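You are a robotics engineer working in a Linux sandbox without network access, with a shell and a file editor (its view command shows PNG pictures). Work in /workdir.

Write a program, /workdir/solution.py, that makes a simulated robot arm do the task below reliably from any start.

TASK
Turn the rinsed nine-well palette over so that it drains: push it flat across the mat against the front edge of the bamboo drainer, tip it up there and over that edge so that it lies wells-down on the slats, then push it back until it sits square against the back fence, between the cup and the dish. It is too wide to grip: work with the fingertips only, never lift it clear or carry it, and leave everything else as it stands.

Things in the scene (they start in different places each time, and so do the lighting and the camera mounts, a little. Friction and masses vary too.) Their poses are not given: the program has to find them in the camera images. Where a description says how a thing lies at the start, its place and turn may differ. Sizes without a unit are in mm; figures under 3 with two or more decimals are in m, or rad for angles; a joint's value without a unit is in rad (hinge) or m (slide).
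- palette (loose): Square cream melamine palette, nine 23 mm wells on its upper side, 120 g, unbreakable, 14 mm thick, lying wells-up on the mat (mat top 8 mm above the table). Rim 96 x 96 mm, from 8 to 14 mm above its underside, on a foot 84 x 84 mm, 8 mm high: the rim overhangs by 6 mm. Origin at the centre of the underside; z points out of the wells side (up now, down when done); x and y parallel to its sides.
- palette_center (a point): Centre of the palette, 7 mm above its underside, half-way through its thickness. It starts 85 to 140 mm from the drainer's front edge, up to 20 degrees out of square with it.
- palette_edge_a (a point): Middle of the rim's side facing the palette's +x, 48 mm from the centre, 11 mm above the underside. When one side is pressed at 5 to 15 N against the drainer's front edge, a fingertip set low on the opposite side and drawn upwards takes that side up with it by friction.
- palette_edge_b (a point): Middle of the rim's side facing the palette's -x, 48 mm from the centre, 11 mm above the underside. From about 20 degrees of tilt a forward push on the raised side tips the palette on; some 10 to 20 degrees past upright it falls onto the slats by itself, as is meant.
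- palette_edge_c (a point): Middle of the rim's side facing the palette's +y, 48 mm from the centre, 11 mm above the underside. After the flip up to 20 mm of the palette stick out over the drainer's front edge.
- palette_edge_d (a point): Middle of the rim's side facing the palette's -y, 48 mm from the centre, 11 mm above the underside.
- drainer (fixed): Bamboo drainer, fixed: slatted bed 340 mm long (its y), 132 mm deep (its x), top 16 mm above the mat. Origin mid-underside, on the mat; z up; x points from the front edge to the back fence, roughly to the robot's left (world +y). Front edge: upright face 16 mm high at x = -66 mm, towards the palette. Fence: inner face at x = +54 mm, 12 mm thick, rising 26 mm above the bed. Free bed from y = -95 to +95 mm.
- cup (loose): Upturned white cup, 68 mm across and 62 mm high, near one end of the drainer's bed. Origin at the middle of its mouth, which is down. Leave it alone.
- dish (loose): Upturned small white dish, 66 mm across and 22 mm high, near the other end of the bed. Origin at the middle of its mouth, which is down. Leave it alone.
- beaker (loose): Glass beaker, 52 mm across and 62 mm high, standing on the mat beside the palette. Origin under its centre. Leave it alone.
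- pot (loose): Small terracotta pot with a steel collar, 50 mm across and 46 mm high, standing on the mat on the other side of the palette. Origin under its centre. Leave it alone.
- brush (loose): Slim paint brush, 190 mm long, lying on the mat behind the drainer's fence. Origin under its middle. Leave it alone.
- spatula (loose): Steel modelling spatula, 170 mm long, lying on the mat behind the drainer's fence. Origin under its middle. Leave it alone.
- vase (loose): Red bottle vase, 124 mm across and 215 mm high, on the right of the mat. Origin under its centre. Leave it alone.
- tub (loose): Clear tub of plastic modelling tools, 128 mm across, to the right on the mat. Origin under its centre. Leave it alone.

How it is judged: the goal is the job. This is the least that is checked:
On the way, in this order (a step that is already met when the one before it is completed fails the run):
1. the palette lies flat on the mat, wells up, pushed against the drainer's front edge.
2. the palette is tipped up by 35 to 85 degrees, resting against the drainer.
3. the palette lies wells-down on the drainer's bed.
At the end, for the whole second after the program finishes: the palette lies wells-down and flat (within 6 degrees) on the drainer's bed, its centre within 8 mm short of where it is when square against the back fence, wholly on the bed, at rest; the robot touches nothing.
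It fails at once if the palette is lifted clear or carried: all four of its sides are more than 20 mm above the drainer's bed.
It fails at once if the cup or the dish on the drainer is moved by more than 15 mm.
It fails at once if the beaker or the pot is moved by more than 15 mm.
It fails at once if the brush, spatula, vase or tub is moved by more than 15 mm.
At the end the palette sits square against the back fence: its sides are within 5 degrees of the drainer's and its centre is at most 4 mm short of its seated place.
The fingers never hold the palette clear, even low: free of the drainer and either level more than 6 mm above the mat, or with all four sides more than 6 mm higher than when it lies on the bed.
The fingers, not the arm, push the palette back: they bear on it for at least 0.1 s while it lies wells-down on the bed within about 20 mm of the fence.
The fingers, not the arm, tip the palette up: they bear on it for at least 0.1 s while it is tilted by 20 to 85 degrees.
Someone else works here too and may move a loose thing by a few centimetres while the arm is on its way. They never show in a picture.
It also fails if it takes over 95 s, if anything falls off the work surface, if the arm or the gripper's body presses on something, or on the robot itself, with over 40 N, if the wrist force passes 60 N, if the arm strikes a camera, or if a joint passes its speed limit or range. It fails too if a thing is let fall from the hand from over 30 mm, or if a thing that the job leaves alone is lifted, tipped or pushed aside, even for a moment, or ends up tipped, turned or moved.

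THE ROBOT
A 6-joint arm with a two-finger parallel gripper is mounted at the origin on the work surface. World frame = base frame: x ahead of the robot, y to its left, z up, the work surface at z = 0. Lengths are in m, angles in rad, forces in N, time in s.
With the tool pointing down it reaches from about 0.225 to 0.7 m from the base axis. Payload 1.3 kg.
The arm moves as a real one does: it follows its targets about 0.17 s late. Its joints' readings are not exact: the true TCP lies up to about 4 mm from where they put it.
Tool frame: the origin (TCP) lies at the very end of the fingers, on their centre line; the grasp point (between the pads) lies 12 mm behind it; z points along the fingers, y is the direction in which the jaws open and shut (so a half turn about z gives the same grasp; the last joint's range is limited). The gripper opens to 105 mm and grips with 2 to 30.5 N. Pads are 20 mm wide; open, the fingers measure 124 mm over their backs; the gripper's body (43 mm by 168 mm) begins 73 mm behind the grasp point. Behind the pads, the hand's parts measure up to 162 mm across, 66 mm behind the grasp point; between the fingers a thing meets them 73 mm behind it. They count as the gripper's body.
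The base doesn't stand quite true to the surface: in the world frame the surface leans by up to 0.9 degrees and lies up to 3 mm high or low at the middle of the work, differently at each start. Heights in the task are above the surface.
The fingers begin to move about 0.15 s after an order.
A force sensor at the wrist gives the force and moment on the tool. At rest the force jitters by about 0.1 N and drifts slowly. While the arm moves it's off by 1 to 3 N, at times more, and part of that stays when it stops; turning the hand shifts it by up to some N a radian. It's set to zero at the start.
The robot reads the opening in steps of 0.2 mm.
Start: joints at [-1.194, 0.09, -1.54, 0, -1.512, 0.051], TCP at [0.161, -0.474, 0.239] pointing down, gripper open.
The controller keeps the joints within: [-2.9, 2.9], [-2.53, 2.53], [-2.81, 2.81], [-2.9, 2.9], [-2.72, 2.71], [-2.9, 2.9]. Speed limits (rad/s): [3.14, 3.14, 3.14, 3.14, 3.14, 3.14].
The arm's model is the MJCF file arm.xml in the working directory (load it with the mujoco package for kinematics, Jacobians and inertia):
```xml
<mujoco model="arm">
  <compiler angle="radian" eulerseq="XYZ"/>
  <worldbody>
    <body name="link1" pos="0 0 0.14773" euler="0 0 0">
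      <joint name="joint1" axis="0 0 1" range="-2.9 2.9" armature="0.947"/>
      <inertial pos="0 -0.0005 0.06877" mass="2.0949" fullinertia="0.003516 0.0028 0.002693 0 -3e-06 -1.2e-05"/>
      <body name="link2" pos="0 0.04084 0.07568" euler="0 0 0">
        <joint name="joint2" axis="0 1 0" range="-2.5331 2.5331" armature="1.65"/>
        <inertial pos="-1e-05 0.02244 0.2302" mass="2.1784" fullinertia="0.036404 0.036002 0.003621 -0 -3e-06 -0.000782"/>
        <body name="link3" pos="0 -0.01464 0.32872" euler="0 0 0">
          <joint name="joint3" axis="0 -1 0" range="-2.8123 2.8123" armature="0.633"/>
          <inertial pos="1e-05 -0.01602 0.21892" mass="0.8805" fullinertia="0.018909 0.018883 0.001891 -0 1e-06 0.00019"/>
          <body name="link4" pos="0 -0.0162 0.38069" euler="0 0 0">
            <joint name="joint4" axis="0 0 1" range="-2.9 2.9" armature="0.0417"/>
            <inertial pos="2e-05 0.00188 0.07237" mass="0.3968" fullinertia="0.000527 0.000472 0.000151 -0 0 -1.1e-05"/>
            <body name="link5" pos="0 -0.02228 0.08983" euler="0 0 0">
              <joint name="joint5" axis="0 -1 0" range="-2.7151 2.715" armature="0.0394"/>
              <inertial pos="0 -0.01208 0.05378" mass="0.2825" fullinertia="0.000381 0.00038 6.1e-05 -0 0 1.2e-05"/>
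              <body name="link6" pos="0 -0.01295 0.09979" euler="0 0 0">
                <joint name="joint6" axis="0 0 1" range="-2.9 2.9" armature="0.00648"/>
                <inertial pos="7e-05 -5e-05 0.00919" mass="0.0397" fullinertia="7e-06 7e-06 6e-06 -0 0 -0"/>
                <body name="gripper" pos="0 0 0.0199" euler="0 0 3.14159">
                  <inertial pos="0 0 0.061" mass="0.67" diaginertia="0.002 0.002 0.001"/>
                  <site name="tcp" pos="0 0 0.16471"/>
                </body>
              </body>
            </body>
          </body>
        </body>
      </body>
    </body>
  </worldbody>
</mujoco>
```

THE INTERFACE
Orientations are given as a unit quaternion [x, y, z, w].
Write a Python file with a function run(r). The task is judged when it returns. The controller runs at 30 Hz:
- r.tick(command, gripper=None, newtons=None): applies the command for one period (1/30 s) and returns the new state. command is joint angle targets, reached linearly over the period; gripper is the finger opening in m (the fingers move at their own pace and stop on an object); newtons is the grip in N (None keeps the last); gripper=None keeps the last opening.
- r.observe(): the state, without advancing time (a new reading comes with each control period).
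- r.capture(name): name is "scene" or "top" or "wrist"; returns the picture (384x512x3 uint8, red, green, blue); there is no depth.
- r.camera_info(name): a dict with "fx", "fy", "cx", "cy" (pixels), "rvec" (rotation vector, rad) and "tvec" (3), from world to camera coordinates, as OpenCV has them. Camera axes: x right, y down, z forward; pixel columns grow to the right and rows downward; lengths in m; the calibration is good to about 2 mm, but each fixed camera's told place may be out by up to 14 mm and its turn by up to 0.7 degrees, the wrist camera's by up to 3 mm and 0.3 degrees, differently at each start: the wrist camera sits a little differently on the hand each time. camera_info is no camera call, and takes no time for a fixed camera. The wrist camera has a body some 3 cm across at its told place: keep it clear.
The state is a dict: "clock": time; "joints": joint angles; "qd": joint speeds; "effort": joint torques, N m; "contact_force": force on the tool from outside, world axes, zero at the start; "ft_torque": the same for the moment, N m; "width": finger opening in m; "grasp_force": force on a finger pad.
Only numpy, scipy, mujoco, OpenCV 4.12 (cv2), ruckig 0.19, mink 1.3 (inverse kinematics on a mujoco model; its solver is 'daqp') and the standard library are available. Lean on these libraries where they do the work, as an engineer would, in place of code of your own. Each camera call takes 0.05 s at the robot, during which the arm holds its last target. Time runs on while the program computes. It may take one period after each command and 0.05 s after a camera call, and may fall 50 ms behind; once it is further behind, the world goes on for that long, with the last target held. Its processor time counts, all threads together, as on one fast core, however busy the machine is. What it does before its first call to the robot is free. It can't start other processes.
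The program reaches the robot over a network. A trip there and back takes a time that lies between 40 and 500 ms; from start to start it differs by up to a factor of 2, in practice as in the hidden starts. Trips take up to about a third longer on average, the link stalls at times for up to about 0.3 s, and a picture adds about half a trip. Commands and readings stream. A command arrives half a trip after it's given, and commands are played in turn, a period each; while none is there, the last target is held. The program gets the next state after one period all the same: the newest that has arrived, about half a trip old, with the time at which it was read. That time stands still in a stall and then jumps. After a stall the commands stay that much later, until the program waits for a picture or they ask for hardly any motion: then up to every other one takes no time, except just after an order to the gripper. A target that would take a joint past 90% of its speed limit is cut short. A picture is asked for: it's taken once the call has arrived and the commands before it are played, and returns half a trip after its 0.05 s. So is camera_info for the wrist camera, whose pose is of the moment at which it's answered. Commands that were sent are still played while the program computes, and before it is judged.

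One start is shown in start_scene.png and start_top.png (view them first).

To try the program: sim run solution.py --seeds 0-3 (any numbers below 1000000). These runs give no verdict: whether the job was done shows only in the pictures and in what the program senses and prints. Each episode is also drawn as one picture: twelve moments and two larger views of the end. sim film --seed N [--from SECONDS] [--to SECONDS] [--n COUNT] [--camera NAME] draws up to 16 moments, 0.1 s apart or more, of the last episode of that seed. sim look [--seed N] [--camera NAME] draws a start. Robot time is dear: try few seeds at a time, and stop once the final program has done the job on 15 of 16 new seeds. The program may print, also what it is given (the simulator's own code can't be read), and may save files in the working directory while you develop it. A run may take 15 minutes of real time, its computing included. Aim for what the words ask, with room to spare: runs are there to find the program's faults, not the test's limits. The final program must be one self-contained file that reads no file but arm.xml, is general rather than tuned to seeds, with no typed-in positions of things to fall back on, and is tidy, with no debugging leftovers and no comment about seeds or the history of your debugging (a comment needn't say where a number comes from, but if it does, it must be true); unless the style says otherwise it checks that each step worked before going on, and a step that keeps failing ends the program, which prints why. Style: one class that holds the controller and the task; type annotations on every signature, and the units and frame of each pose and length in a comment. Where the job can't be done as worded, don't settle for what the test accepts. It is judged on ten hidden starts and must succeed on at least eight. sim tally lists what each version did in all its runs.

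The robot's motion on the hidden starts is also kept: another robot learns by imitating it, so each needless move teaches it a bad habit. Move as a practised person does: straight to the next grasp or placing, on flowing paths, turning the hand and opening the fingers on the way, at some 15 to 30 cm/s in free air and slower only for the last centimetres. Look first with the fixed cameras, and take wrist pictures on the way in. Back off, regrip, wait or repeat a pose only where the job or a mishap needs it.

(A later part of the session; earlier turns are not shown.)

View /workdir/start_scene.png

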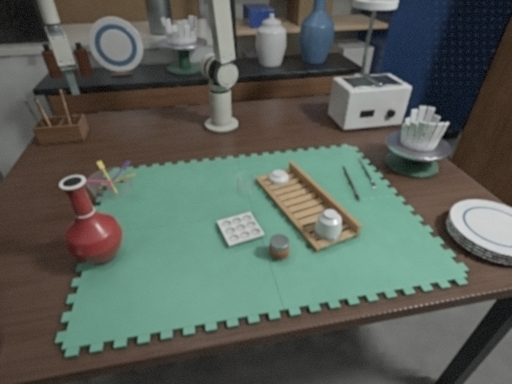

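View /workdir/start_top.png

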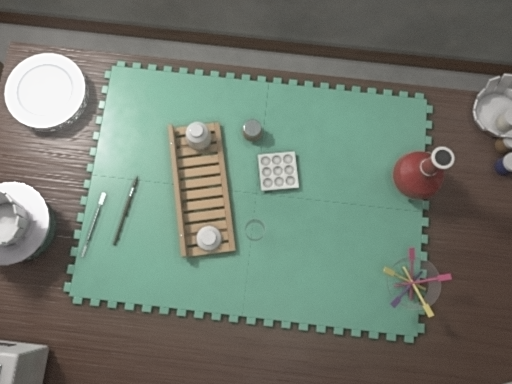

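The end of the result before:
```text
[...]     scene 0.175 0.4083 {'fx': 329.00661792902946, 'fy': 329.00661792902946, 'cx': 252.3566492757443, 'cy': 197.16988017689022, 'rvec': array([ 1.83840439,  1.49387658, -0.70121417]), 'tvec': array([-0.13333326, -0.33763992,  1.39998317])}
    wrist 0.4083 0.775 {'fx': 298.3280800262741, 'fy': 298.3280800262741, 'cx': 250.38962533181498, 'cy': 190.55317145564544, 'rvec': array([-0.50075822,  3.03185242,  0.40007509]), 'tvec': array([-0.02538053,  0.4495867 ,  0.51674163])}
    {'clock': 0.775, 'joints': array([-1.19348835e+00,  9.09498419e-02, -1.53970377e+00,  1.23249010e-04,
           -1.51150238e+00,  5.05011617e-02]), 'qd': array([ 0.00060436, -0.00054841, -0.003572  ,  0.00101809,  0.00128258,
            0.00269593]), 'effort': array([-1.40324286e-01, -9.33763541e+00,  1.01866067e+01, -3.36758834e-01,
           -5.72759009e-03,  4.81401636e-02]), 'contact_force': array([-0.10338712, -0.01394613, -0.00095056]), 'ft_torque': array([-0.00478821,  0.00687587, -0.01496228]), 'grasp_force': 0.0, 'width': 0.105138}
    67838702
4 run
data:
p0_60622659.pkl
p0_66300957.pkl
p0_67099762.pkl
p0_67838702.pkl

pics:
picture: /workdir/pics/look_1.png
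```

```bash
cd /workdir; cat > v0.py <<'E'
import pickle,cv2,numpy as np,mujoco
ids=[67099762,66300957,60622659,67838702]
D=[pickle.load(open(f'data/p0_{i}.pkl','rb')) for i in ids]
ims=[cv2.resize(d['top'][0][80:290,130:370],None,fx=3,fy=3,interpolation=cv2.INTER_CUBIC) for d in D]
cv2.imwrite('a.png',np.vstack([np.hstack(ims[:2]),np.hstack(ims[2:])])[...,::-1])
cv2.imwrite('b.png',cv2.resize(D[0]['wrist'][0],None,fx=2,fy=2)[...,::-1])
m=mujoco.MjModel.from_xml_path('arm.xml');dd=mujoco.MjData(m)
np.set_printoptions(precision=4,suppress=True)
for d in D:
  dd.qpos[:]=d['s']['joints'];mujoco.mj_kinematics(m,dd)
  p=dd.site_xpos[0];R=dd.site_xmat[0].reshape(3,3)
  for n in('top','scene','wrist'):
    c=d[n][1];Rc=cv2.Rodrigues(c['rvec'])[0];pc=-Rc.T@c['tvec'];print(n,pc)
  print(p,R,R.T@(pc-p),R.T@Rc.T,sep='\n')
E
python v0.py
```

View /workdir/a.png

View /workdir/b.png

```text
top [0.3332 0.007  1.1713]
scene [ 1.2833 -0.1348  0.6493]
wrist [ 0.1587 -0.5462  0.3824]
[ 0.1605 -0.4735  0.2382]
[[ 0.321  -0.9471 -0.0001]
 [-0.9471 -0.321   0.0006]
 [-0.0006 -0.0001 -1.    ]]
[ 0.0682  0.025  -0.1442]
[[ 0.0006 -0.9659 -0.2589]
 [ 1.      0.0005  0.0003]
 [-0.0002 -0.2589  0.9659]]
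top [0.3202 0.0313 1.1865]
scene [ 1.2968 -0.148   0.5931]
wrist [ 0.1586 -0.5459  0.3813]
[ 0.1603 -0.4729  0.2372]
[[ 0.321  -0.9471 -0.0009]
 [-0.9471 -0.321   0.0026]
 [-0.0027  0.     -1.    ]]
[ 0.0682  0.025  -0.1442]
[[ 0.0006 -0.9659 -0.2589]
 [ 1.      0.0005  0.0003]
 [-0.0002 -0.2589  0.9659]]
top [0.3208 0.031  1.1965]
scene [ 1.2982 -0.1233  0.6258]
wrist [ 0.1587 -0.5462  0.3824]
[ 0.1606 -0.4735  0.2382]
[[ 0.321  -0.9471 -0.0001]
 [-0.9471 -0.321   0.0006]
 [-0.0006 -0.0001 -1.    ]]
[ 0.0682  0.025  -0.1442]
[[ 0.0006 -0.9659 -0.2589]
 [ 1.      0.0005  0.0003]
 [-0.0002 -0.2589  0.9659]]
top [0.3183 0.022  1.1908]
scene [ 1.2923 -0.1332  0.6356]
wrist [ 0.1587 -0.5462  0.3824]
[ 0.1606 -0.4735  0.2382]
[[ 0.321  -0.9471 -0.0001]
 [-0.9471 -0.321   0.0006]
 [-0.0006 -0.0001 -1.    ]]
[ 0.0682  0.025  -0.1442]
[[ 0.0006 -0.9659 -0.2589]
 [ 1.      0.0005  0.0003]
 [-0.0002 -0.2589  0.9659]]
```

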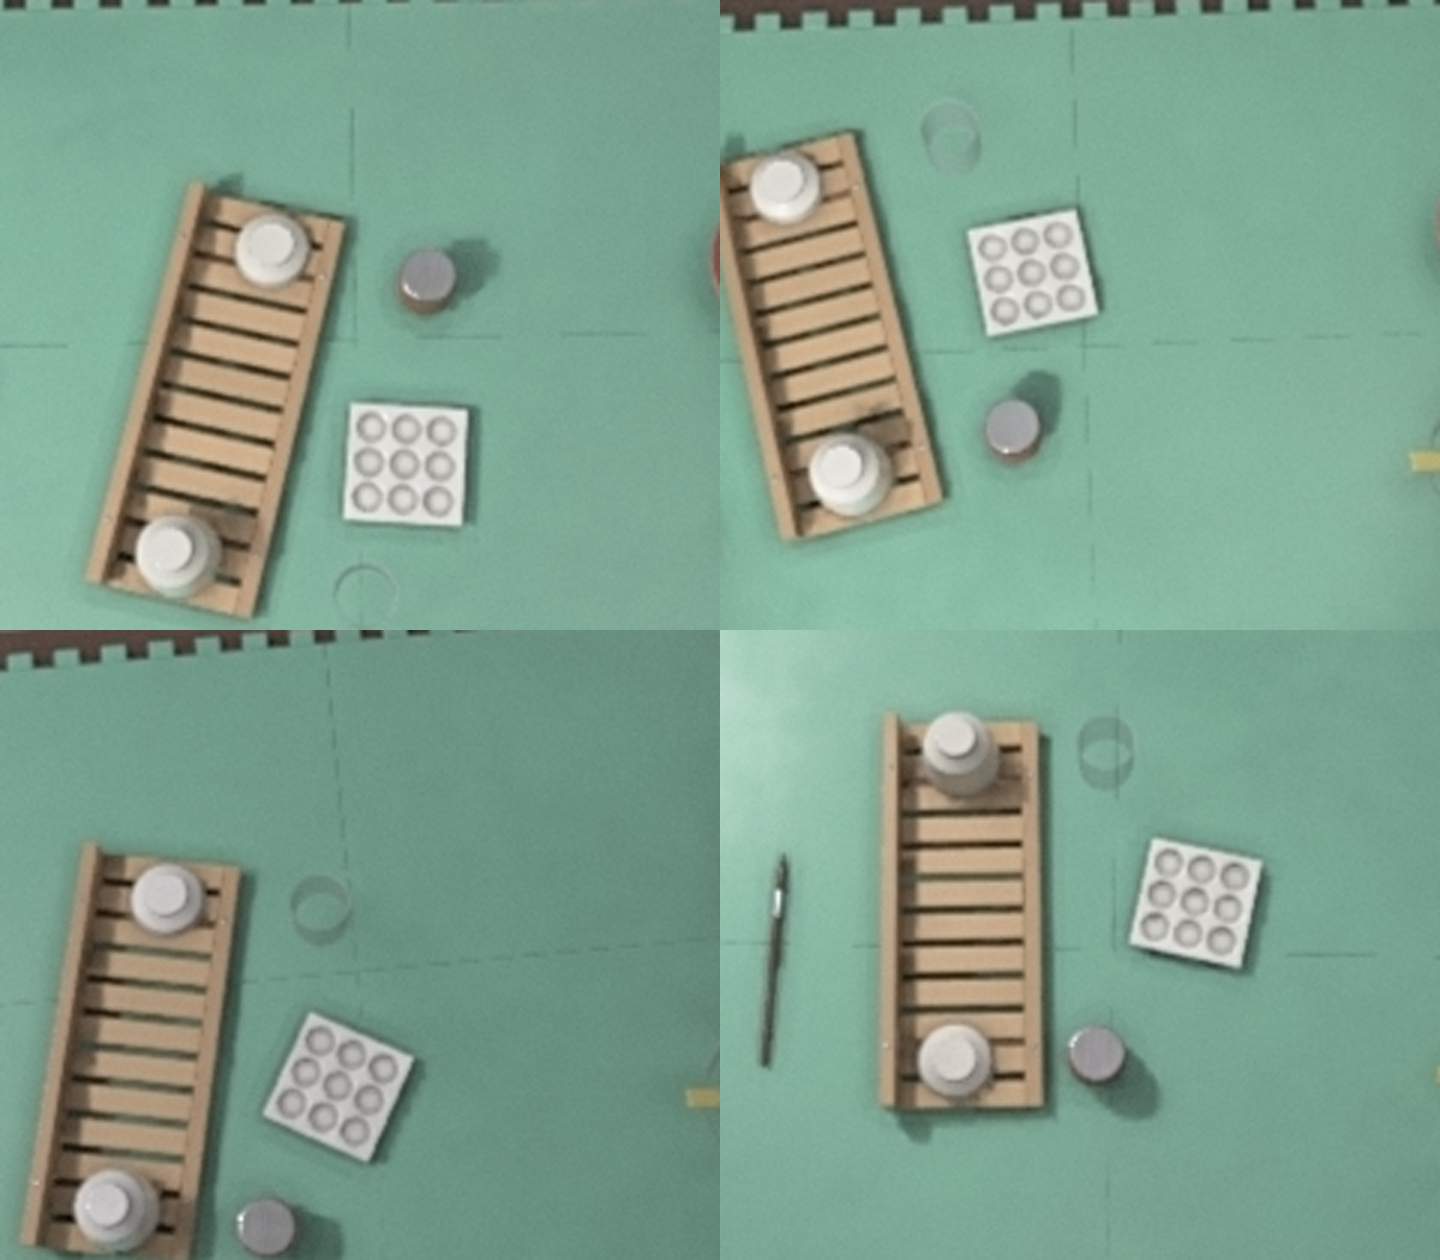

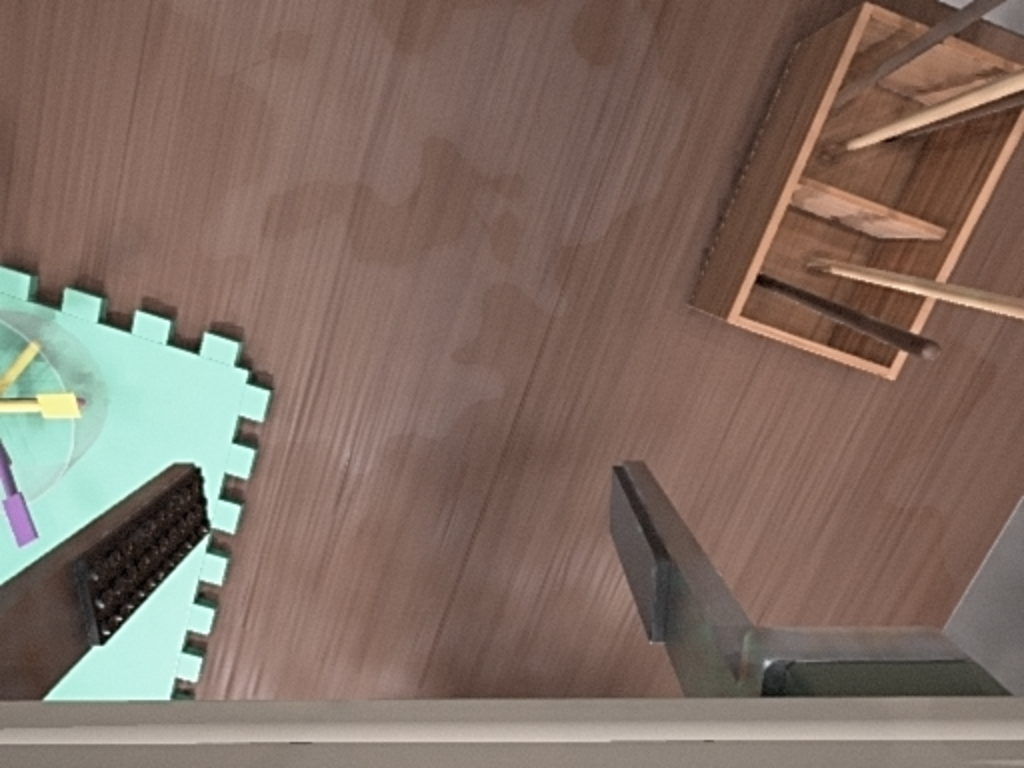

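```bash
cd /workdir; cat > v1.py <<'E'
import pickle,cv2,numpy as np
ids=[67099762,66300957,60622659,67838702]
D=[pickle.load(open(f'data/p0_{i}.pkl','rb')) for i in ids]
out=[]
for d in D:
    im,c=d['top'];R=cv2.Rodrigues(c['rvec'])[0];K=np.array([[c['fx'],0,c['cx']],[0,c['fy'],c['cy']],[0,0,1]])
    s=.002;o=np.array([0.1,-.6,.023])
    H=K@np.c_[R[:,1]*s,R[:,0]*s,R@o+c['tvec']]
    w=cv2.warpPerspective(im,H,(600,420),flags=cv2.WARP_INVERSE_MAP|cv2.INTER_LINEAR)
    f=w.astype(np.float32);g=(f[...,1]-f[...,0])/(f[...,1]+f[...,0]+10)
    print(np.median(g[g>.05]))
    m=(g>.08).astype(np.uint8)
    cs,h=cv2.findContours(m,cv2.RETR_CCOMP,cv2.CHAIN_APPROX_NONE)
    for k,hh in zip(cs,h[0]):
        if hh[3]>=0 and cv2.contourArea(k)>100:
            r=cv2.minAreaRect(k);print(np.round([r[0][1]*s+o[0],r[0][0]*s+o[1],r[1][0]*s,r[1][1]*s,r[2],cv2.contourArea(k)/r[1][0]/r[1][1]],3))
            cv2.drawContours(w,[k],0,(255,0,0))
    out.append(w)
cv2.imwrite('a.png',np.vstack([np.hstack(out[:2]),np.hstack(out[2:])])[...,::-1])
E
python -c "
import numpy as np; np.set_printoptions(suppress=True); exec(open('v1.py').read())"; python -c "import matplotlib; print(matplotlib.__version__)"
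```

View /workdir/a.png

```text
0.14965986
[ 0.648 -0.041  0.055  0.062 45.     0.777]
[0.537 0.344 0.013 0.098 4.399 0.713]
[ 0.506  0.404  0.072  0.008 90.     0.733]
[ 0.495 -0.018  0.105  0.104  5.194  0.952]
[ 0.559  0.134  0.151  0.359 14.566  0.958]
0.15076923
[ 0.648  0.08   0.103  0.103 80.538  0.954]
[ 0.531  0.395  0.091  0.01  70.821  0.692]
[ 0.509  0.1    0.055  0.055 45.     0.796]
[ 0.608  0.265  0.358  0.148 77.221  0.951]
0.1521739
[0.554 0.416 0.019 0.176 0.83  0.732]
[0.531 0.367 0.017 0.174 2.437 0.684]
[ 0.508  0.047  0.105  0.104 29.539  0.955]
[ 0.56   0.217  0.154  0.361 11.768  0.952]
[ 0.396  0.116  0.057  0.054 45.     0.788]
0.14864865
[ 0.638 -0.06   0.105  0.105 11.31   0.952]
[0.611 0.302 0.012 0.102 0.    0.788]
[0.543 0.379 0.018 0.126 0.    0.542]
[ 0.502  0.024  0.055  0.054 45.     0.796]
[ 0.631  0.143  0.364  0.149 87.492  0.954]
Traceback (most recent call last):
  File "<string>", line 1, in <module>
    import matplotlib; print(matplotlib.__version__)
    ^^^^^^^^^^^^^^^^^
ModuleNotFoundError: No module named 'matplotlib'
```

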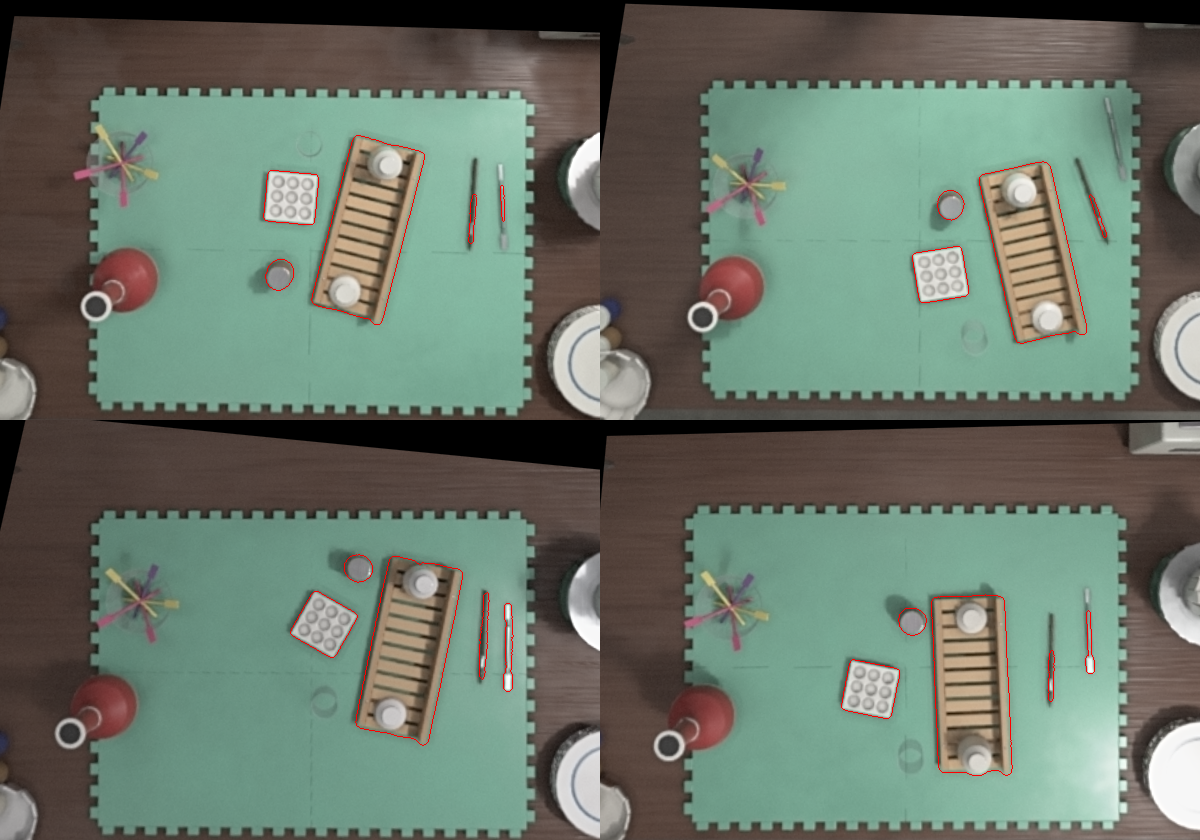

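```bash
cd /workdir; cat > probe1.py <<'E'
import numpy as np, cv2, pickle, mujoco, mink, time
from scipy.spatial.transform import Rotation as Ro
m=mujoco.MjModel.from_xml_path('arm.xml');cfg=mink.Configuration(m);dd=mujoco.MjData(m)
task=mink.FrameTask('tcp','site',1.,.3)
def fk(q):
    dd.qpos[:]=q;mujoco.mj_kinematics(m,dd);return dd.site_xpos[0].copy(),dd.site_xmat[0].reshape(3,3).copy()
def rot(y,l): return Ro.from_euler('ZYX',[y,-l,np.pi]).as_matrix()
def ik(p):
    task.set_target(mink.SE3.from_rotation_and_translation(mink.SO3.from_matrix(rot(p[3],p[4])),p[:3]))
    for _ in range(3): cfg.integrate_inplace(mink.solve_ik(cfg,[task],1.,'daqp',damping=1e-8),1.)
    return cfg.q.copy()
def coarse(im,c):
    R=cv2.Rodrigues(c['rvec'])[0];K=np.array([[c['fx'],0,c['cx']],[0,c['fy'],c['cy']],[0,0,1]])
    s=.002;o=np.array([0.1,-.6,.023])
    H=K@np.c_[R[:,0]*s,R[:,1]*s,R@o+c['tvec']]
    f=cv2.warpPerspective(im,H,(420,600),flags=cv2.WARP_INVERSE_MAP|cv2.INTER_LINEAR).astype(np.float32);g=(f[...,1]-f[...,0])/(f[...,1]+f[...,0]+10)
    cs,h=cv2.findContours((g>.06).astype(np.uint8),cv2.RETR_CCOMP,cv2.CHAIN_APPROX_NONE)
    for k in cs:
        r=cv2.minAreaRect(k);a,b=sorted(r[1]);p=np.r_[np.array(r[0])*s+o[:2],np.radians((r[2]-45)%90+45)]
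        if 45<a<b+1<58:P=p
        if 60<a<85 and 160<b<195:D=p
    return P,D
def run(r):
    L=[];pics=[]
    top=(r.capture('top'),r.camera_info('top'));P,D=coarse(*top);print(P,D)
    s=r.observe();cfg.update(s['joints']);p,R=fk(s['joints'])
    cur=np.r_[p,np.arctan2(R[1,0],R[0,0]),0]
    def tick(p,g=None):
        nonlocal cur
        cur=p.copy();q=ik(p);s=r.tick(q,g,30);L.append((p.copy(),q,s));return s
    def go(p,T,g=None):
        a=cur.copy()
        for t in np.linspace(0,1,int(T*30)+1)[1:]: tick(a+(p-a)*(10*t**3-15*t**4+6*t**5),g)
    def pic():
        t=r.observe()['clock'];im=r.capture('wrist');s=r.observe();c=r.camera_info('wrist');pics.append((im,c,s,r.observe()));print(t,s['clock'],r.observe()['clock'])
    u=np.array([np.cos(D[2]),np.sin(D[2])])
    go(np.r_[P[:2]-u*.11,.22,D[2],.5],2.2,.05)
    go(np.r_[P[:2]-u*.1,.11,D[2],.6],.8);pic();pic()
    go(np.r_[P[:2]-u*.095,.022,D[2],.35],1.);go(cur,.4);pic()
    f0=np.mean([l[2]['contact_force'] for l in L[-5:]],0)
    for i in range(150):
        s=tick(cur-np.r_[0,0,.006/30,0,0])
        if (s['contact_force']-f0)[2]>7:break
    go(cur,.6);pic()
    go(cur+np.r_[0,0,.006,0,0],1.5);go(cur,.4)
    for i in range(20): tick(cur+np.r_[u*.005/30,0,0,0])
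    for i in range(20): tick(cur-np.r_[u*.005/30,0,0,0])
    go(cur,.4)
    pickle.dump(dict(L=L,pics=pics,top=top,P=P,D=D),open('data/p1_%d.pkl'%(P[0]*1000),'wb'))
E
sim run probe1.py --seeds 0-1; ls data pics
```

```text
seed 0: ran (13.69 s)
  peaks (forces smoothed over 0.04 s; joint_speed as a share of its limit): {'wrist_N': 13.81, 'joint_speed': 0.55}
  printed:
    [ 0.49410138 -0.01883478  1.48405797] [0.55894733 0.13393958 1.31712224]
    3.175 3.4 3.5167
    3.5167 3.725 3.8417
    5.2417 5.4833 5.5917
    8.2833 8.525 8.625
seed 1: ran (13.87 s)
  peaks (forces smoothed over 0.04 s; joint_speed as a share of its limit): {'wrist_N': 11.34, 'joint_speed': 0.59}
  printed:
    [0.64816211 0.08002698 1.73594499] [0.60808319 0.26463171 1.79287821]
    3.1333 3.325 3.4083
    3.4083 3.575 3.6583
    5.0583 5.25 5.325
    8.5583 8.75 8.8333
seed 0 drawn, picture: /workdir/pics/film_6_0.png
seed 1 drawn, picture: /workdir/pics/film_6_1.png
2 run
data:
p0_60622659.pkl
p0_66300957.pkl
p0_67099762.pkl
p0_67838702.pkl
p1_494.pkl
p1_648.pkl

pics:
film_6_0.png
film_6_1.png
look_1.png
```

```bash
cd /workdir; cat > v2.py <<'E'
from probe1 import *
np.set_printoptions(precision=2,suppress=True,linewidth=160)
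rows=[]
for n in (494,648):
    d=pickle.load(open(f'data/p1_{n}.pkl','rb'))
    rows.append(np.hstack([cv2.resize(d['pics'][i][0],None,fx=1.8,fy=1.8,interpolation=cv2.INTER_CUBIC) for i in (0,3)]))
    for p,q,s in d['L'][110::4]:
        x,R=fk(s['joints']);print('%.2f'%s['clock'],p[:3]*1e3,(x-p[:3])*1e3,s['contact_force'],(s['joints']-q)*1e3)
    for im,c,s,s2 in d['pics']:
        Rc=cv2.Rodrigues(c['rvec'])[0];pc=-Rc.T@c['tvec']
        for ss in(s,s2):
            x,R=fk(ss['joints']);print(R.T@(pc-x)*1e3,end=' ')
        print()
cv2.imwrite('a.png',np.vstack(rows)[...,::-1])
E
python v2.py
```

View /workdir/a.png

View /workdir/pics/film_6_0.png

```text
4.55 [ 470.06 -111.58   36.35] [-0.57 -3.27 42.02] [-4.37 -8.97 -3.92] [ -70.09  -20.3    48.16   95.35 -132.29  -63.71]
4.68 [ 470.22 -110.97   25.12] [-0.65 -2.39 32.9 ] [ -6.34 -13.11  -1.78] [ -56.7   -20.33   35.53   77.93 -104.36  -57.64]
4.80 [ 470.26 -110.8    22.03] [-0.74 -1.3  19.74] [ -6.32 -11.37  -3.21] [-35.28 -13.84  20.32  49.01 -63.8  -38.24]
4.95 [ 470.26 -110.79   22.  ] [-0.73 -0.21  5.94] [ -5.41 -10.56  -2.31] [-11.86  -4.43   5.67  16.72 -21.05 -13.51]
5.08 [ 470.26 -110.79   22.  ] [-0.32 -0.04  1.59] [ -5.71 -11.21  -2.72] [-3.63 -1.11  1.51  5.11 -6.18 -4.23]
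5.22 [ 470.26 -110.79   22.  ] [ 0.09 -0.25  0.54] [ -5.7  -11.22  -1.8 ] [-1.16 -0.39  0.65  1.19 -1.29 -1.03]
5.68 [ 470.26 -110.79   21.4 ] [ 0.03 -0.06  0.64] [ -5.75 -10.88  -1.79] [-0.09 -1.05  0.3  -0.22 -1.14  0.51]
5.82 [ 470.26 -110.79   20.6 ] [ 0.02 -0.03  1.36] [ -5.77 -10.96  -1.88] [-0.02 -2.27  0.59 -0.53 -2.58  1.23]
5.95 [ 470.26 -110.79   19.8 ] [ 0.01 -0.07  1.64] [ -5.42 -10.98  -1.81] [ 0.01 -2.77  0.69 -0.84 -3.09  1.95]
6.09 [ 470.26 -110.79   19.  ] [-0.06 -0.11  1.61] [ -5.64 -10.63  -2.07] [ 0.02 -2.77  0.65 -1.16 -3.16  2.66]
6.21 [ 470.26 -110.79   18.2 ] [-0.1  -0.16  1.7 ] [ -5.97 -10.98  -1.92] [ 0.03 -2.96  0.68 -1.47 -3.39  2.52]
6.36 [ 470.26 -110.79   17.4 ] [-0.12 -0.2   1.6 ] [ -5.75 -10.85  -2.05] [ 0.04 -2.81  0.64 -1.62 -3.2   1.99]
6.48 [ 470.26 -110.79   16.6 ] [-0.07 -0.11  1.68] [ -6.05 -10.91  -1.94] [ 0.05 -2.91  0.66 -1.22 -3.3   1.84]
6.62 [ 470.26 -110.79   15.8 ] [-0.03 -0.05  1.64] [ -6.02 -10.8   -1.85] [ 0.05 -2.83  0.63 -0.95 -3.2   1.66]
6.74 [ 470.26 -110.79   15.  ] [-0.02 -0.02  1.75] [ -5.82 -10.76  -1.85] [ 0.06 -3.02  0.66 -0.88 -3.39  1.68]
6.88 [ 470.26 -110.79   14.2 ] [-0.   0.   1.7] [ -5.75 -10.68  -1.64] [ 0.07 -2.94  0.63 -0.78 -3.29  1.59]
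7.03 [ 470.26 -110.79   13.4 ] [0.   0.02 1.66] [ -5.84 -10.92  -2.01] [ 0.08 -2.86  0.6  -0.72 -3.2   1.52]
7.15 [ 470.26 -110.79   12.6 ] [0.01 0.03 1.71] [ -5.79 -10.52  -1.62] [ 0.09 -2.95  0.62 -0.71 -3.29  1.56]
7.29 [ 470.26 -110.79   11.8 ] [0.01 0.03 1.66] [ -5.94 -10.74  -2.16] [ 0.1  -2.88  0.59 -0.68 -3.19  1.51]
7.42 [ 470.26 -110.79   11.  ] [0.01 0.04 1.71] [ -6.05 -10.77  -1.95] [ 0.11 -2.97  0.59 -0.7  -3.29  1.55]
7.56 [ 470.26 -110.79   10.2 ] [0.1  0.05 2.1 ] [ -6.57 -10.86   1.12] [ 0.1  -3.45  0.96 -0.68 -4.06  1.72]
7.69 [ 470.26 -110.79    9.4 ] [0.18 0.05 2.69] [ -8.25 -10.72   4.99] [ 0.1  -4.28  1.37 -0.77 -5.21  1.95]
7.83 [ 470.26 -110.79    9.4 ] [0.22 0.06 2.55] [ -9.62 -10.83   8.04] [ 0.08 -3.89  1.5  -0.59 -5.05  1.48]
7.96 [ 470.26 -110.79    9.4 ] [0.25 0.07 2.48] [-10.72 -10.94  10.11] [ 0.07 -3.69  1.55 -0.49 -4.94  1.12]
8.09 [ 470.26 -110.79    9.4 ] [0.26 0.07 2.47] [-11.02 -10.83  10.57] [ 0.07 -3.67  1.54 -0.45 -4.88  0.99]
8.22 [ 470.26 -110.79    9.4 ] [0.27 0.07 2.46] [-11.05 -10.96  10.67] [ 0.07 -3.67  1.54 -0.44 -4.86  0.95]
8.69 [ 470.26 -110.79    9.4 ] [0.26 0.07 2.46] [-11.14 -10.86  10.68] [ 0.07 -3.65  1.54 -0.44 -4.85  0.94]
8.83 [ 470.26 -110.79    9.52] [0.27 0.07 2.35] [-11.14 -10.92  10.66] [ 0.07 -3.46  1.5  -0.4  -4.64  0.84]
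8.96 [ 470.26 -110.79    9.86] [0.27 0.07 2.01] [-11.   -10.89  10.66] [ 0.07 -2.86  1.39 -0.26 -3.98  0.53]
9.09 [ 470.26 -110.79   10.47] [0.27 0.07 1.4 ] [-11.19 -10.84  10.69] [ 0.06 -1.8   1.19 -0.01 -2.8  -0.02]
9.23 [ 470.26 -110.79   11.3 ] [0.27 0.07 0.56] [-11.15 -10.9   10.64] [ 0.05 -0.34  0.9   0.33 -1.19 -0.78]
9.36 [ 470.26 -110.79   12.28] [ 0.27  0.07 -0.41] [-11.16 -10.83  10.61] [ 0.04  1.35  0.57  0.73  0.67 -1.66]
9.45 [ 470.26 -110.79   13.26] [ 0.26  0.08 -1.39] [-10.68 -11.08  10.24] [ 0.02  3.07  0.24  1.12  2.49 -2.56]
9.63 [ 470.26 -110.79   14.14] [ 0.19  0.12 -2.22] [ -8.63 -12.01   8.47] [-0.    4.61  0.05  1.46  3.68 -3.4 ]
9.77 [ 470.26 -110.79   14.81] [ 0.14  0.15 -2.85] [ -7.64 -12.65   7.35] [-0.01  5.79 -0.11  1.71  4.62 -3.54]
9.89 [ 470.26 -110.79   15.22] [ 0.07  0.19 -3.23] [ -6.57 -13.4    6.2 ] [-0.03  6.51 -0.19  1.86  5.02 -3.47]
10.03 [ 470.26 -110.79   15.38] [-0.    0.2  -3.37] [ -5.26 -13.34   5.11] [-0.02  6.8  -0.17  1.77  4.94 -3.11]
10.17 [ 470.26 -110.79   15.4 ] [-0.08  0.22 -3.27] [ -4.6  -13.1    3.08] [-0.01  6.48 -0.31  1.64  4.71 -2.76]
10.29 [ 470.26 -110.79   15.4 ] [-0.48  0.46 -3.12] [ -4.31 -12.17   0.28] [ 0.04  6.   -0.63  1.56  3.31 -1.76]
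10.42 [ 470.26 -110.79   15.4 ] [-1.14  0.69 -2.73] [ -5.88 -10.71  -1.74] [ 0.06  4.93 -1.05  0.89  0.88 -0.94]
10.56 [ 470.3  -110.63   15.4 ] [-0.89  0.32 -1.67] [ -5.71 -10.81  -1.91] [-0.28  2.78 -0.94  0.43  0.34 -0.8 ]
10.70 [ 470.47 -109.99   15.4 ] [-0.82 -0.47 -0.91] [ -5.41 -11.    -1.68] [-1.62  1.48 -0.57  0.04 -0.37 -1.73]
10.82 [ 470.64 -109.34   15.4 ] [-0.86 -1.17 -0.56] [ -5.89 -11.23  -1.99] [-2.93  1.04 -0.2  -0.19 -0.88 -2.4 ]
10.96 [ 470.8 -108.7   15.4] [-0.8  -1.35 -0.3 ] [ -5.52 -10.82  -2.2 ] [-3.19  0.81  0.17 -0.36 -1.38 -2.58]
11.10 [ 470.97 -108.05   15.4 ] [-0.72 -1.3  -0.09] [ -5.82 -11.23  -2.23] [-3.01  0.68  0.53 -0.54 -1.87 -2.53]
11.22 [ 471.05 -107.73   15.4 ] [-0.61 -1.06  0.04] [ -6.22 -10.65  -2.62] [-2.42  0.54  0.71 -0.62 -2.12 -2.08]
11.36 [ 470.89 -108.37   15.4 ] [0.02 0.11 0.17] [ -6.11 -11.04  -2.14] [ 0.4  -0.09  0.35 -0.45 -0.66  0.33]
11.49 [ 470.72 -109.02   15.4 ] [0.4  0.95 0.23] [ -6.   -10.89  -2.26] [ 2.35 -0.54 -0.02 -0.28  0.37  1.93]
11.63 [ 470.55 -109.67   15.4 ] [0.58 1.6  0.22] [ -6.01 -10.94  -2.03] [ 3.7  -0.85 -0.39 -0.1   0.88  3.09]
11.76 [ 470.39 -110.31   15.4 ] [0.74 2.24 0.23] [ -5.92 -10.94  -2.09] [ 5.04 -1.17 -0.76  0.07  1.37  3.95]
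11.89 [ 470.26 -110.79   15.4 ] [0.75 2.22 0.23] [ -5.6  -11.31  -2.41] [ 4.96 -1.4  -1.05  0.21  1.74  3.07]
12.03 [ 470.26 -110.79   15.4 ] [0.5  1.12 0.23] [ -5.75 -11.2   -2.36] [ 2.64 -1.4  -1.05  0.2   1.74  1.57]
12.16 [ 470.26 -110.79   15.4 ] [0.1  0.43 0.25] [ -5.69 -10.74  -2.28] [ 0.9  -1.4  -1.05  0.2   0.9   0.59]
[  66.92   25.16 -143.05] [  68.21   25.04 -144.28] 
[  67.99   24.98 -144.03] [  68.17   25.05 -144.25] 
[  68.21   25.02 -144.16] [  68.17   25.05 -144.25] 
[  68.17   25.05 -144.25] [  68.17   25.05 -144.25] 
4.36 [669.27 -13.44  36.35] [-0.13 -3.27 33.18] [-2.72  4.77  4.09] [ -42.28   25.34   89.44   87.91 -123.89  -11.48]
4.49 [669.13 -12.81  25.12] [-0.71 -2.35 24.05] [-4.78  7.1   2.55] [-33.15  17.1   64.15  67.34 -94.55 -16.55]
4.63 [669.09 -12.64  22.03] [-1.49 -1.14  9.3 ] [-2.51  6.16  1.26] [-16.94  10.26  29.2   33.69 -46.5  -11.02]
4.75 [669.09 -12.64  22.  ] [-1.7  -0.49  1.08] [-4.27  6.31  1.49] [ -6.94   6.72   9.76  13.23 -17.85  -5.12]
4.89 [669.09 -12.64  22.  ] [-0.63 -0.32 -0.56] [-4.52  6.08  1.21] [-2.07  2.87  2.39  3.34 -4.23 -1.73]
5.03 [669.09 -12.64  22.  ] [ 0.03 -0.38 -0.09] [-4.76  5.92  1.38] [-0.93  0.94  1.08  0.85 -0.93 -0.68]
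5.42 [669.09 -12.64  21.4 ] [ 0.04 -0.07  0.62] [-4.66  6.2   1.29] [-0.11 -0.63  0.39 -0.03 -0.89  0.23]
5.56 [669.09 -12.64  20.6 ] [ 0.06 -0.03  1.36] [-4.43  6.15  1.49] [-0.03 -1.53  0.65 -0.11 -1.82  0.67]
5.69 [669.09 -12.64  19.8 ] [ 0.18 -0.04  1.99] [-4.87  6.1   1.3 ] [-0.01 -2.43  0.72 -0.18 -2.16  1.09]
5.83 [669.09 -12.64  19.  ] [ 0.33 -0.07  2.59] [-4.83  6.05  1.43] [ 0.   -3.33  0.71 -0.24 -2.25  1.52]
5.96 [669.09 -12.64  18.2 ] [ 0.5  -0.11  3.19] [-5.    6.18  1.24] [ 0.   -4.24  0.71 -0.31 -2.27  1.94]
6.09 [669.09 -12.64  17.4 ] [ 0.68 -0.15  3.78] [-4.81  6.3   1.37] [ 0.   -5.14  0.7  -0.38 -2.27  1.51]
6.22 [669.09 -12.64  16.6 ] [ 0.82 -0.19  4.12] [-4.99  6.64  1.57] [ 0.   -5.58  0.82 -0.45 -2.26  1.21]
6.36 [669.09 -12.64  15.8 ] [ 0.45 -0.16  2.98] [-4.99  6.45  1.  ] [ 0.01 -3.92  0.74 -0.53 -2.27  1.03]
6.49 [669.09 -12.64  15.  ] [ 0.09 -0.14  2.01] [-4.57  5.97  0.9 ] [ 0.01 -2.61  0.51 -0.6  -2.29  0.94]
6.62 [669.09 -12.64  14.2 ] [ 0.02 -0.15  1.71] [-4.41  6.32  1.19] [ 0.01 -2.1   0.62 -0.67 -2.32  0.9 ]
6.76 [669.09 -12.64  13.4 ] [-0.01 -0.16  1.6 ] [-4.6   6.17  1.51] [ 0.01 -1.91  0.67 -0.74 -2.33  0.87]
6.89 [669.09 -12.64  12.6 ] [-0.01 -0.1   1.57] [-4.6   6.01  1.2 ] [ 0.01 -1.84  0.67 -0.51 -2.33  0.85]
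7.03 [669.09 -12.64  11.8 ] [-0.01 -0.05  1.56] [-4.65  6.2   1.45] [ 0.01 -1.82  0.66 -0.35 -2.33  0.84]
7.17 [669.09 -12.64  11.  ] [-0.   -0.02  1.51] [-4.86  6.4   1.24] [ 0.01 -1.76  0.63 -0.25 -2.25  0.8 ]
7.29 [669.09 -12.64  10.2 ] [-0.   -0.01  1.56] [-4.73  5.7   1.25] [ 0.02 -1.82  0.64 -0.21 -2.32  0.83]
7.42 [669.09 -12.64   9.4 ] [-0.   -0.    1.56] [-4.89  6.05  1.36] [ 0.01 -1.83  0.63 -0.18 -2.32  0.82]
7.56 [669.09 -12.64   8.6 ] [0.01 0.01 1.63] [-5.04  6.02  2.05] [ 0.01 -1.88  0.71 -0.14 -2.44  0.88]
7.69 [669.09 -12.64   7.8 ] [0.11 0.02 2.27] [-5.92  5.91  3.83] [ 0.01 -2.55  1.1  -0.12 -3.22  1.07]
7.83 [669.09 -12.64   7.  ] [0.19 0.02 2.91] [-7.29  6.25  6.73] [ 0.01 -3.2   1.51 -0.1  -4.06  1.27]
7.95 [669.09 -12.64   6.2 ] [0.23 0.03 3.59] [-8.18  5.9   8.54] [ 0.   -3.93  1.89 -0.1  -5.06  1.52]
8.09 [669.09 -12.64   6.2 ] [0.27 0.04 3.51] [-9.32  5.79 10.45] [-0.   -3.76  1.96 -0.03 -4.91  1.33]
8.22 [669.09 -12.64   6.2 ] [0.29 0.04 3.47] [-9.98  5.72 11.27] [-0.01 -3.69  1.98  0.01 -4.81  1.2 ]
8.36 [669.09 -12.64   6.2 ] [0.3  0.04 3.46] [-10.     5.71  11.33] [-0.01 -3.69  1.98  0.02 -4.76  1.15]
8.49 [669.09 -12.64   6.2 ] [0.31 0.04 3.46] [-10.03   5.84  11.38] [-0.01 -3.69  1.98  0.02 -4.75  1.14]
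8.90 [669.09 -12.64   6.2 ] [0.31 0.04 3.45] [-10.11   5.84  11.54] [-0.01 -3.68  1.97  0.02 -4.74  1.14]
9.04 [669.09 -12.64   6.32] [0.31 0.04 3.34] [-10.19   5.8   11.41] [-0.01 -3.55  1.93  0.03 -4.57  1.08]
9.17 [669.09 -12.64   6.66] [0.3  0.04 3.  ] [-10.24   5.72  11.4 ] [-0.01 -3.14  1.8   0.06 -4.07  0.9 ]
9.30 [669.09 -12.64   7.27] [0.31 0.04 2.39] [-10.11   5.82  11.49] [-0.01 -2.42  1.57  0.12 -3.16  0.58]
9.43 [669.09 -12.64   8.1 ] [0.31 0.04 1.56] [-10.08   5.85  11.42] [-0.01 -1.43  1.25  0.2  -1.93  0.14]
9.57 [669.09 -12.64   9.08] [0.31 0.04 0.58] [-10.1    5.73  11.46] [-0.01 -0.28  0.87  0.29 -0.49 -0.37]
9.70 [669.09 -12.64  10.06] [ 0.29  0.04 -0.4 ] [-9.74  5.76 11.25] [-0.02  0.88  0.5   0.38  0.91 -0.9 ]
9.83 [669.09 -12.64  10.94] [ 0.23  0.05 -1.25] [-8.49  5.62 10.49] [-0.02  1.92  0.21  0.46  1.9  -1.4 ]
9.97 [669.09 -12.64  11.61] [ 0.16  0.07 -1.89] [-7.44  5.46  9.55] [-0.02  2.72 -0.01  0.51  2.57 -1.79]
10.11 [669.09 -12.64  12.02] [ 0.09  0.08 -2.27] [-6.32  5.38  9.13] [-0.03  3.21 -0.12  0.55  2.85 -2.04]
10.23 [669.09 -12.64  12.18] [ 0.04  0.08 -2.41] [-5.45  5.19  8.66] [-0.03  3.41 -0.15  0.57  2.87 -2.15]
10.38 [669.09 -12.64  12.2 ] [ 0.01  0.09 -2.42] [-4.9   5.23  8.22] [-0.04  3.43 -0.13  0.57  2.73 -2.17]
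10.50 [669.09 -12.64  12.2 ] [-0.01  0.09 -2.41] [-4.77  5.14  8.14] [-0.03  3.43 -0.12  0.56  2.67 -2.18]
10.63 [669.09 -12.64  12.2 ] [-0.01  0.09 -2.41] [-4.65  5.2   8.05] [-0.04  3.43 -0.12  0.56  2.64 -2.18]
10.77 [669.05 -12.48  12.2 ] [ 0.02 -0.07 -2.41] [-4.59  5.08  8.06] [-0.26  3.64  0.2   0.52  2.46 -2.34]
10.90 [668.9  -11.83  12.2 ] [ 0.17 -0.72 -2.41] [-4.61  5.14  8.13] [-1.16  4.47  1.49  0.37  1.74 -3.01]
11.03 [668.76 -11.18  12.2 ] [ 0.32 -1.37 -2.41] [-4.58  5.12  8.12] [-2.05  5.29  2.77  0.21  1.04 -3.29]
11.17 [668.61 -10.53  12.2 ] [ 0.47 -1.99 -2.41] [-4.44  4.21  7.96] [-2.86  6.11  4.05 -0.03  0.34 -3.56]
11.30 [668.46  -9.88  12.2 ] [ 0.62 -2.58 -2.41] [-4.62  3.45  7.83] [-3.64  6.93  5.34 -0.27 -0.36 -3.78]
11.43 [668.39  -9.55  12.2 ] [ 0.71 -2.84 -2.37] [-4.89  2.48  7.07] [-3.94  7.08  5.7  -0.44 -0.42 -3.67]
11.57 [668.54 -10.2   12.2 ] [ 0.55 -2.06 -2.36] [-4.47  2.11  6.84] [-2.76  5.55  3.41 -0.46  1.25 -2.51]
11.70 [668.68 -10.85  12.2 ] [ 0.4  -1.38 -2.36] [-4.38  1.96  6.93] [-1.8   4.57  1.91 -0.32  2.16 -1.76]
11.83 [668.83 -11.5   12.2 ] [ 0.25 -0.73 -2.36] [-4.37  2.04  6.89] [-0.9   3.75  0.63 -0.16  2.87 -1.09]
11.97 [668.98 -12.15  12.2 ] [ 0.1  -0.1  -2.36] [-4.24  2.2   6.91] [ 0.    2.92 -0.65 -0.09  3.59 -0.42]
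12.10 [669.09 -12.64  12.2 ] [-0.01  0.38 -2.36] [-4.25  2.46  6.82] [ 0.68  2.3  -1.61 -0.03  4.12  0.09]
12.23 [669.09 -12.64  12.2 ] [-0.03  0.38 -2.36] [-4.14  2.66  6.84] [ 0.69  2.3  -1.6  -0.06  4.04 -0.19]
12.37 [669.09 -12.64  12.2 ] [-0.06  0.39 -2.35] [-3.84  2.58  6.65] [ 0.69  2.31 -1.58 -0.05  3.91 -0.58]
[  66.76   25.03 -142.9 ] [  68.17   25.05 -144.25] 
[  67.95   25.   -144.  ] [  68.17   25.05 -144.25] 
[  68.23   25.05 -144.22] [  68.16   25.05 -144.25] 
[  68.17   25.05 -144.25] [  68.17   25.05 -144.25]
```

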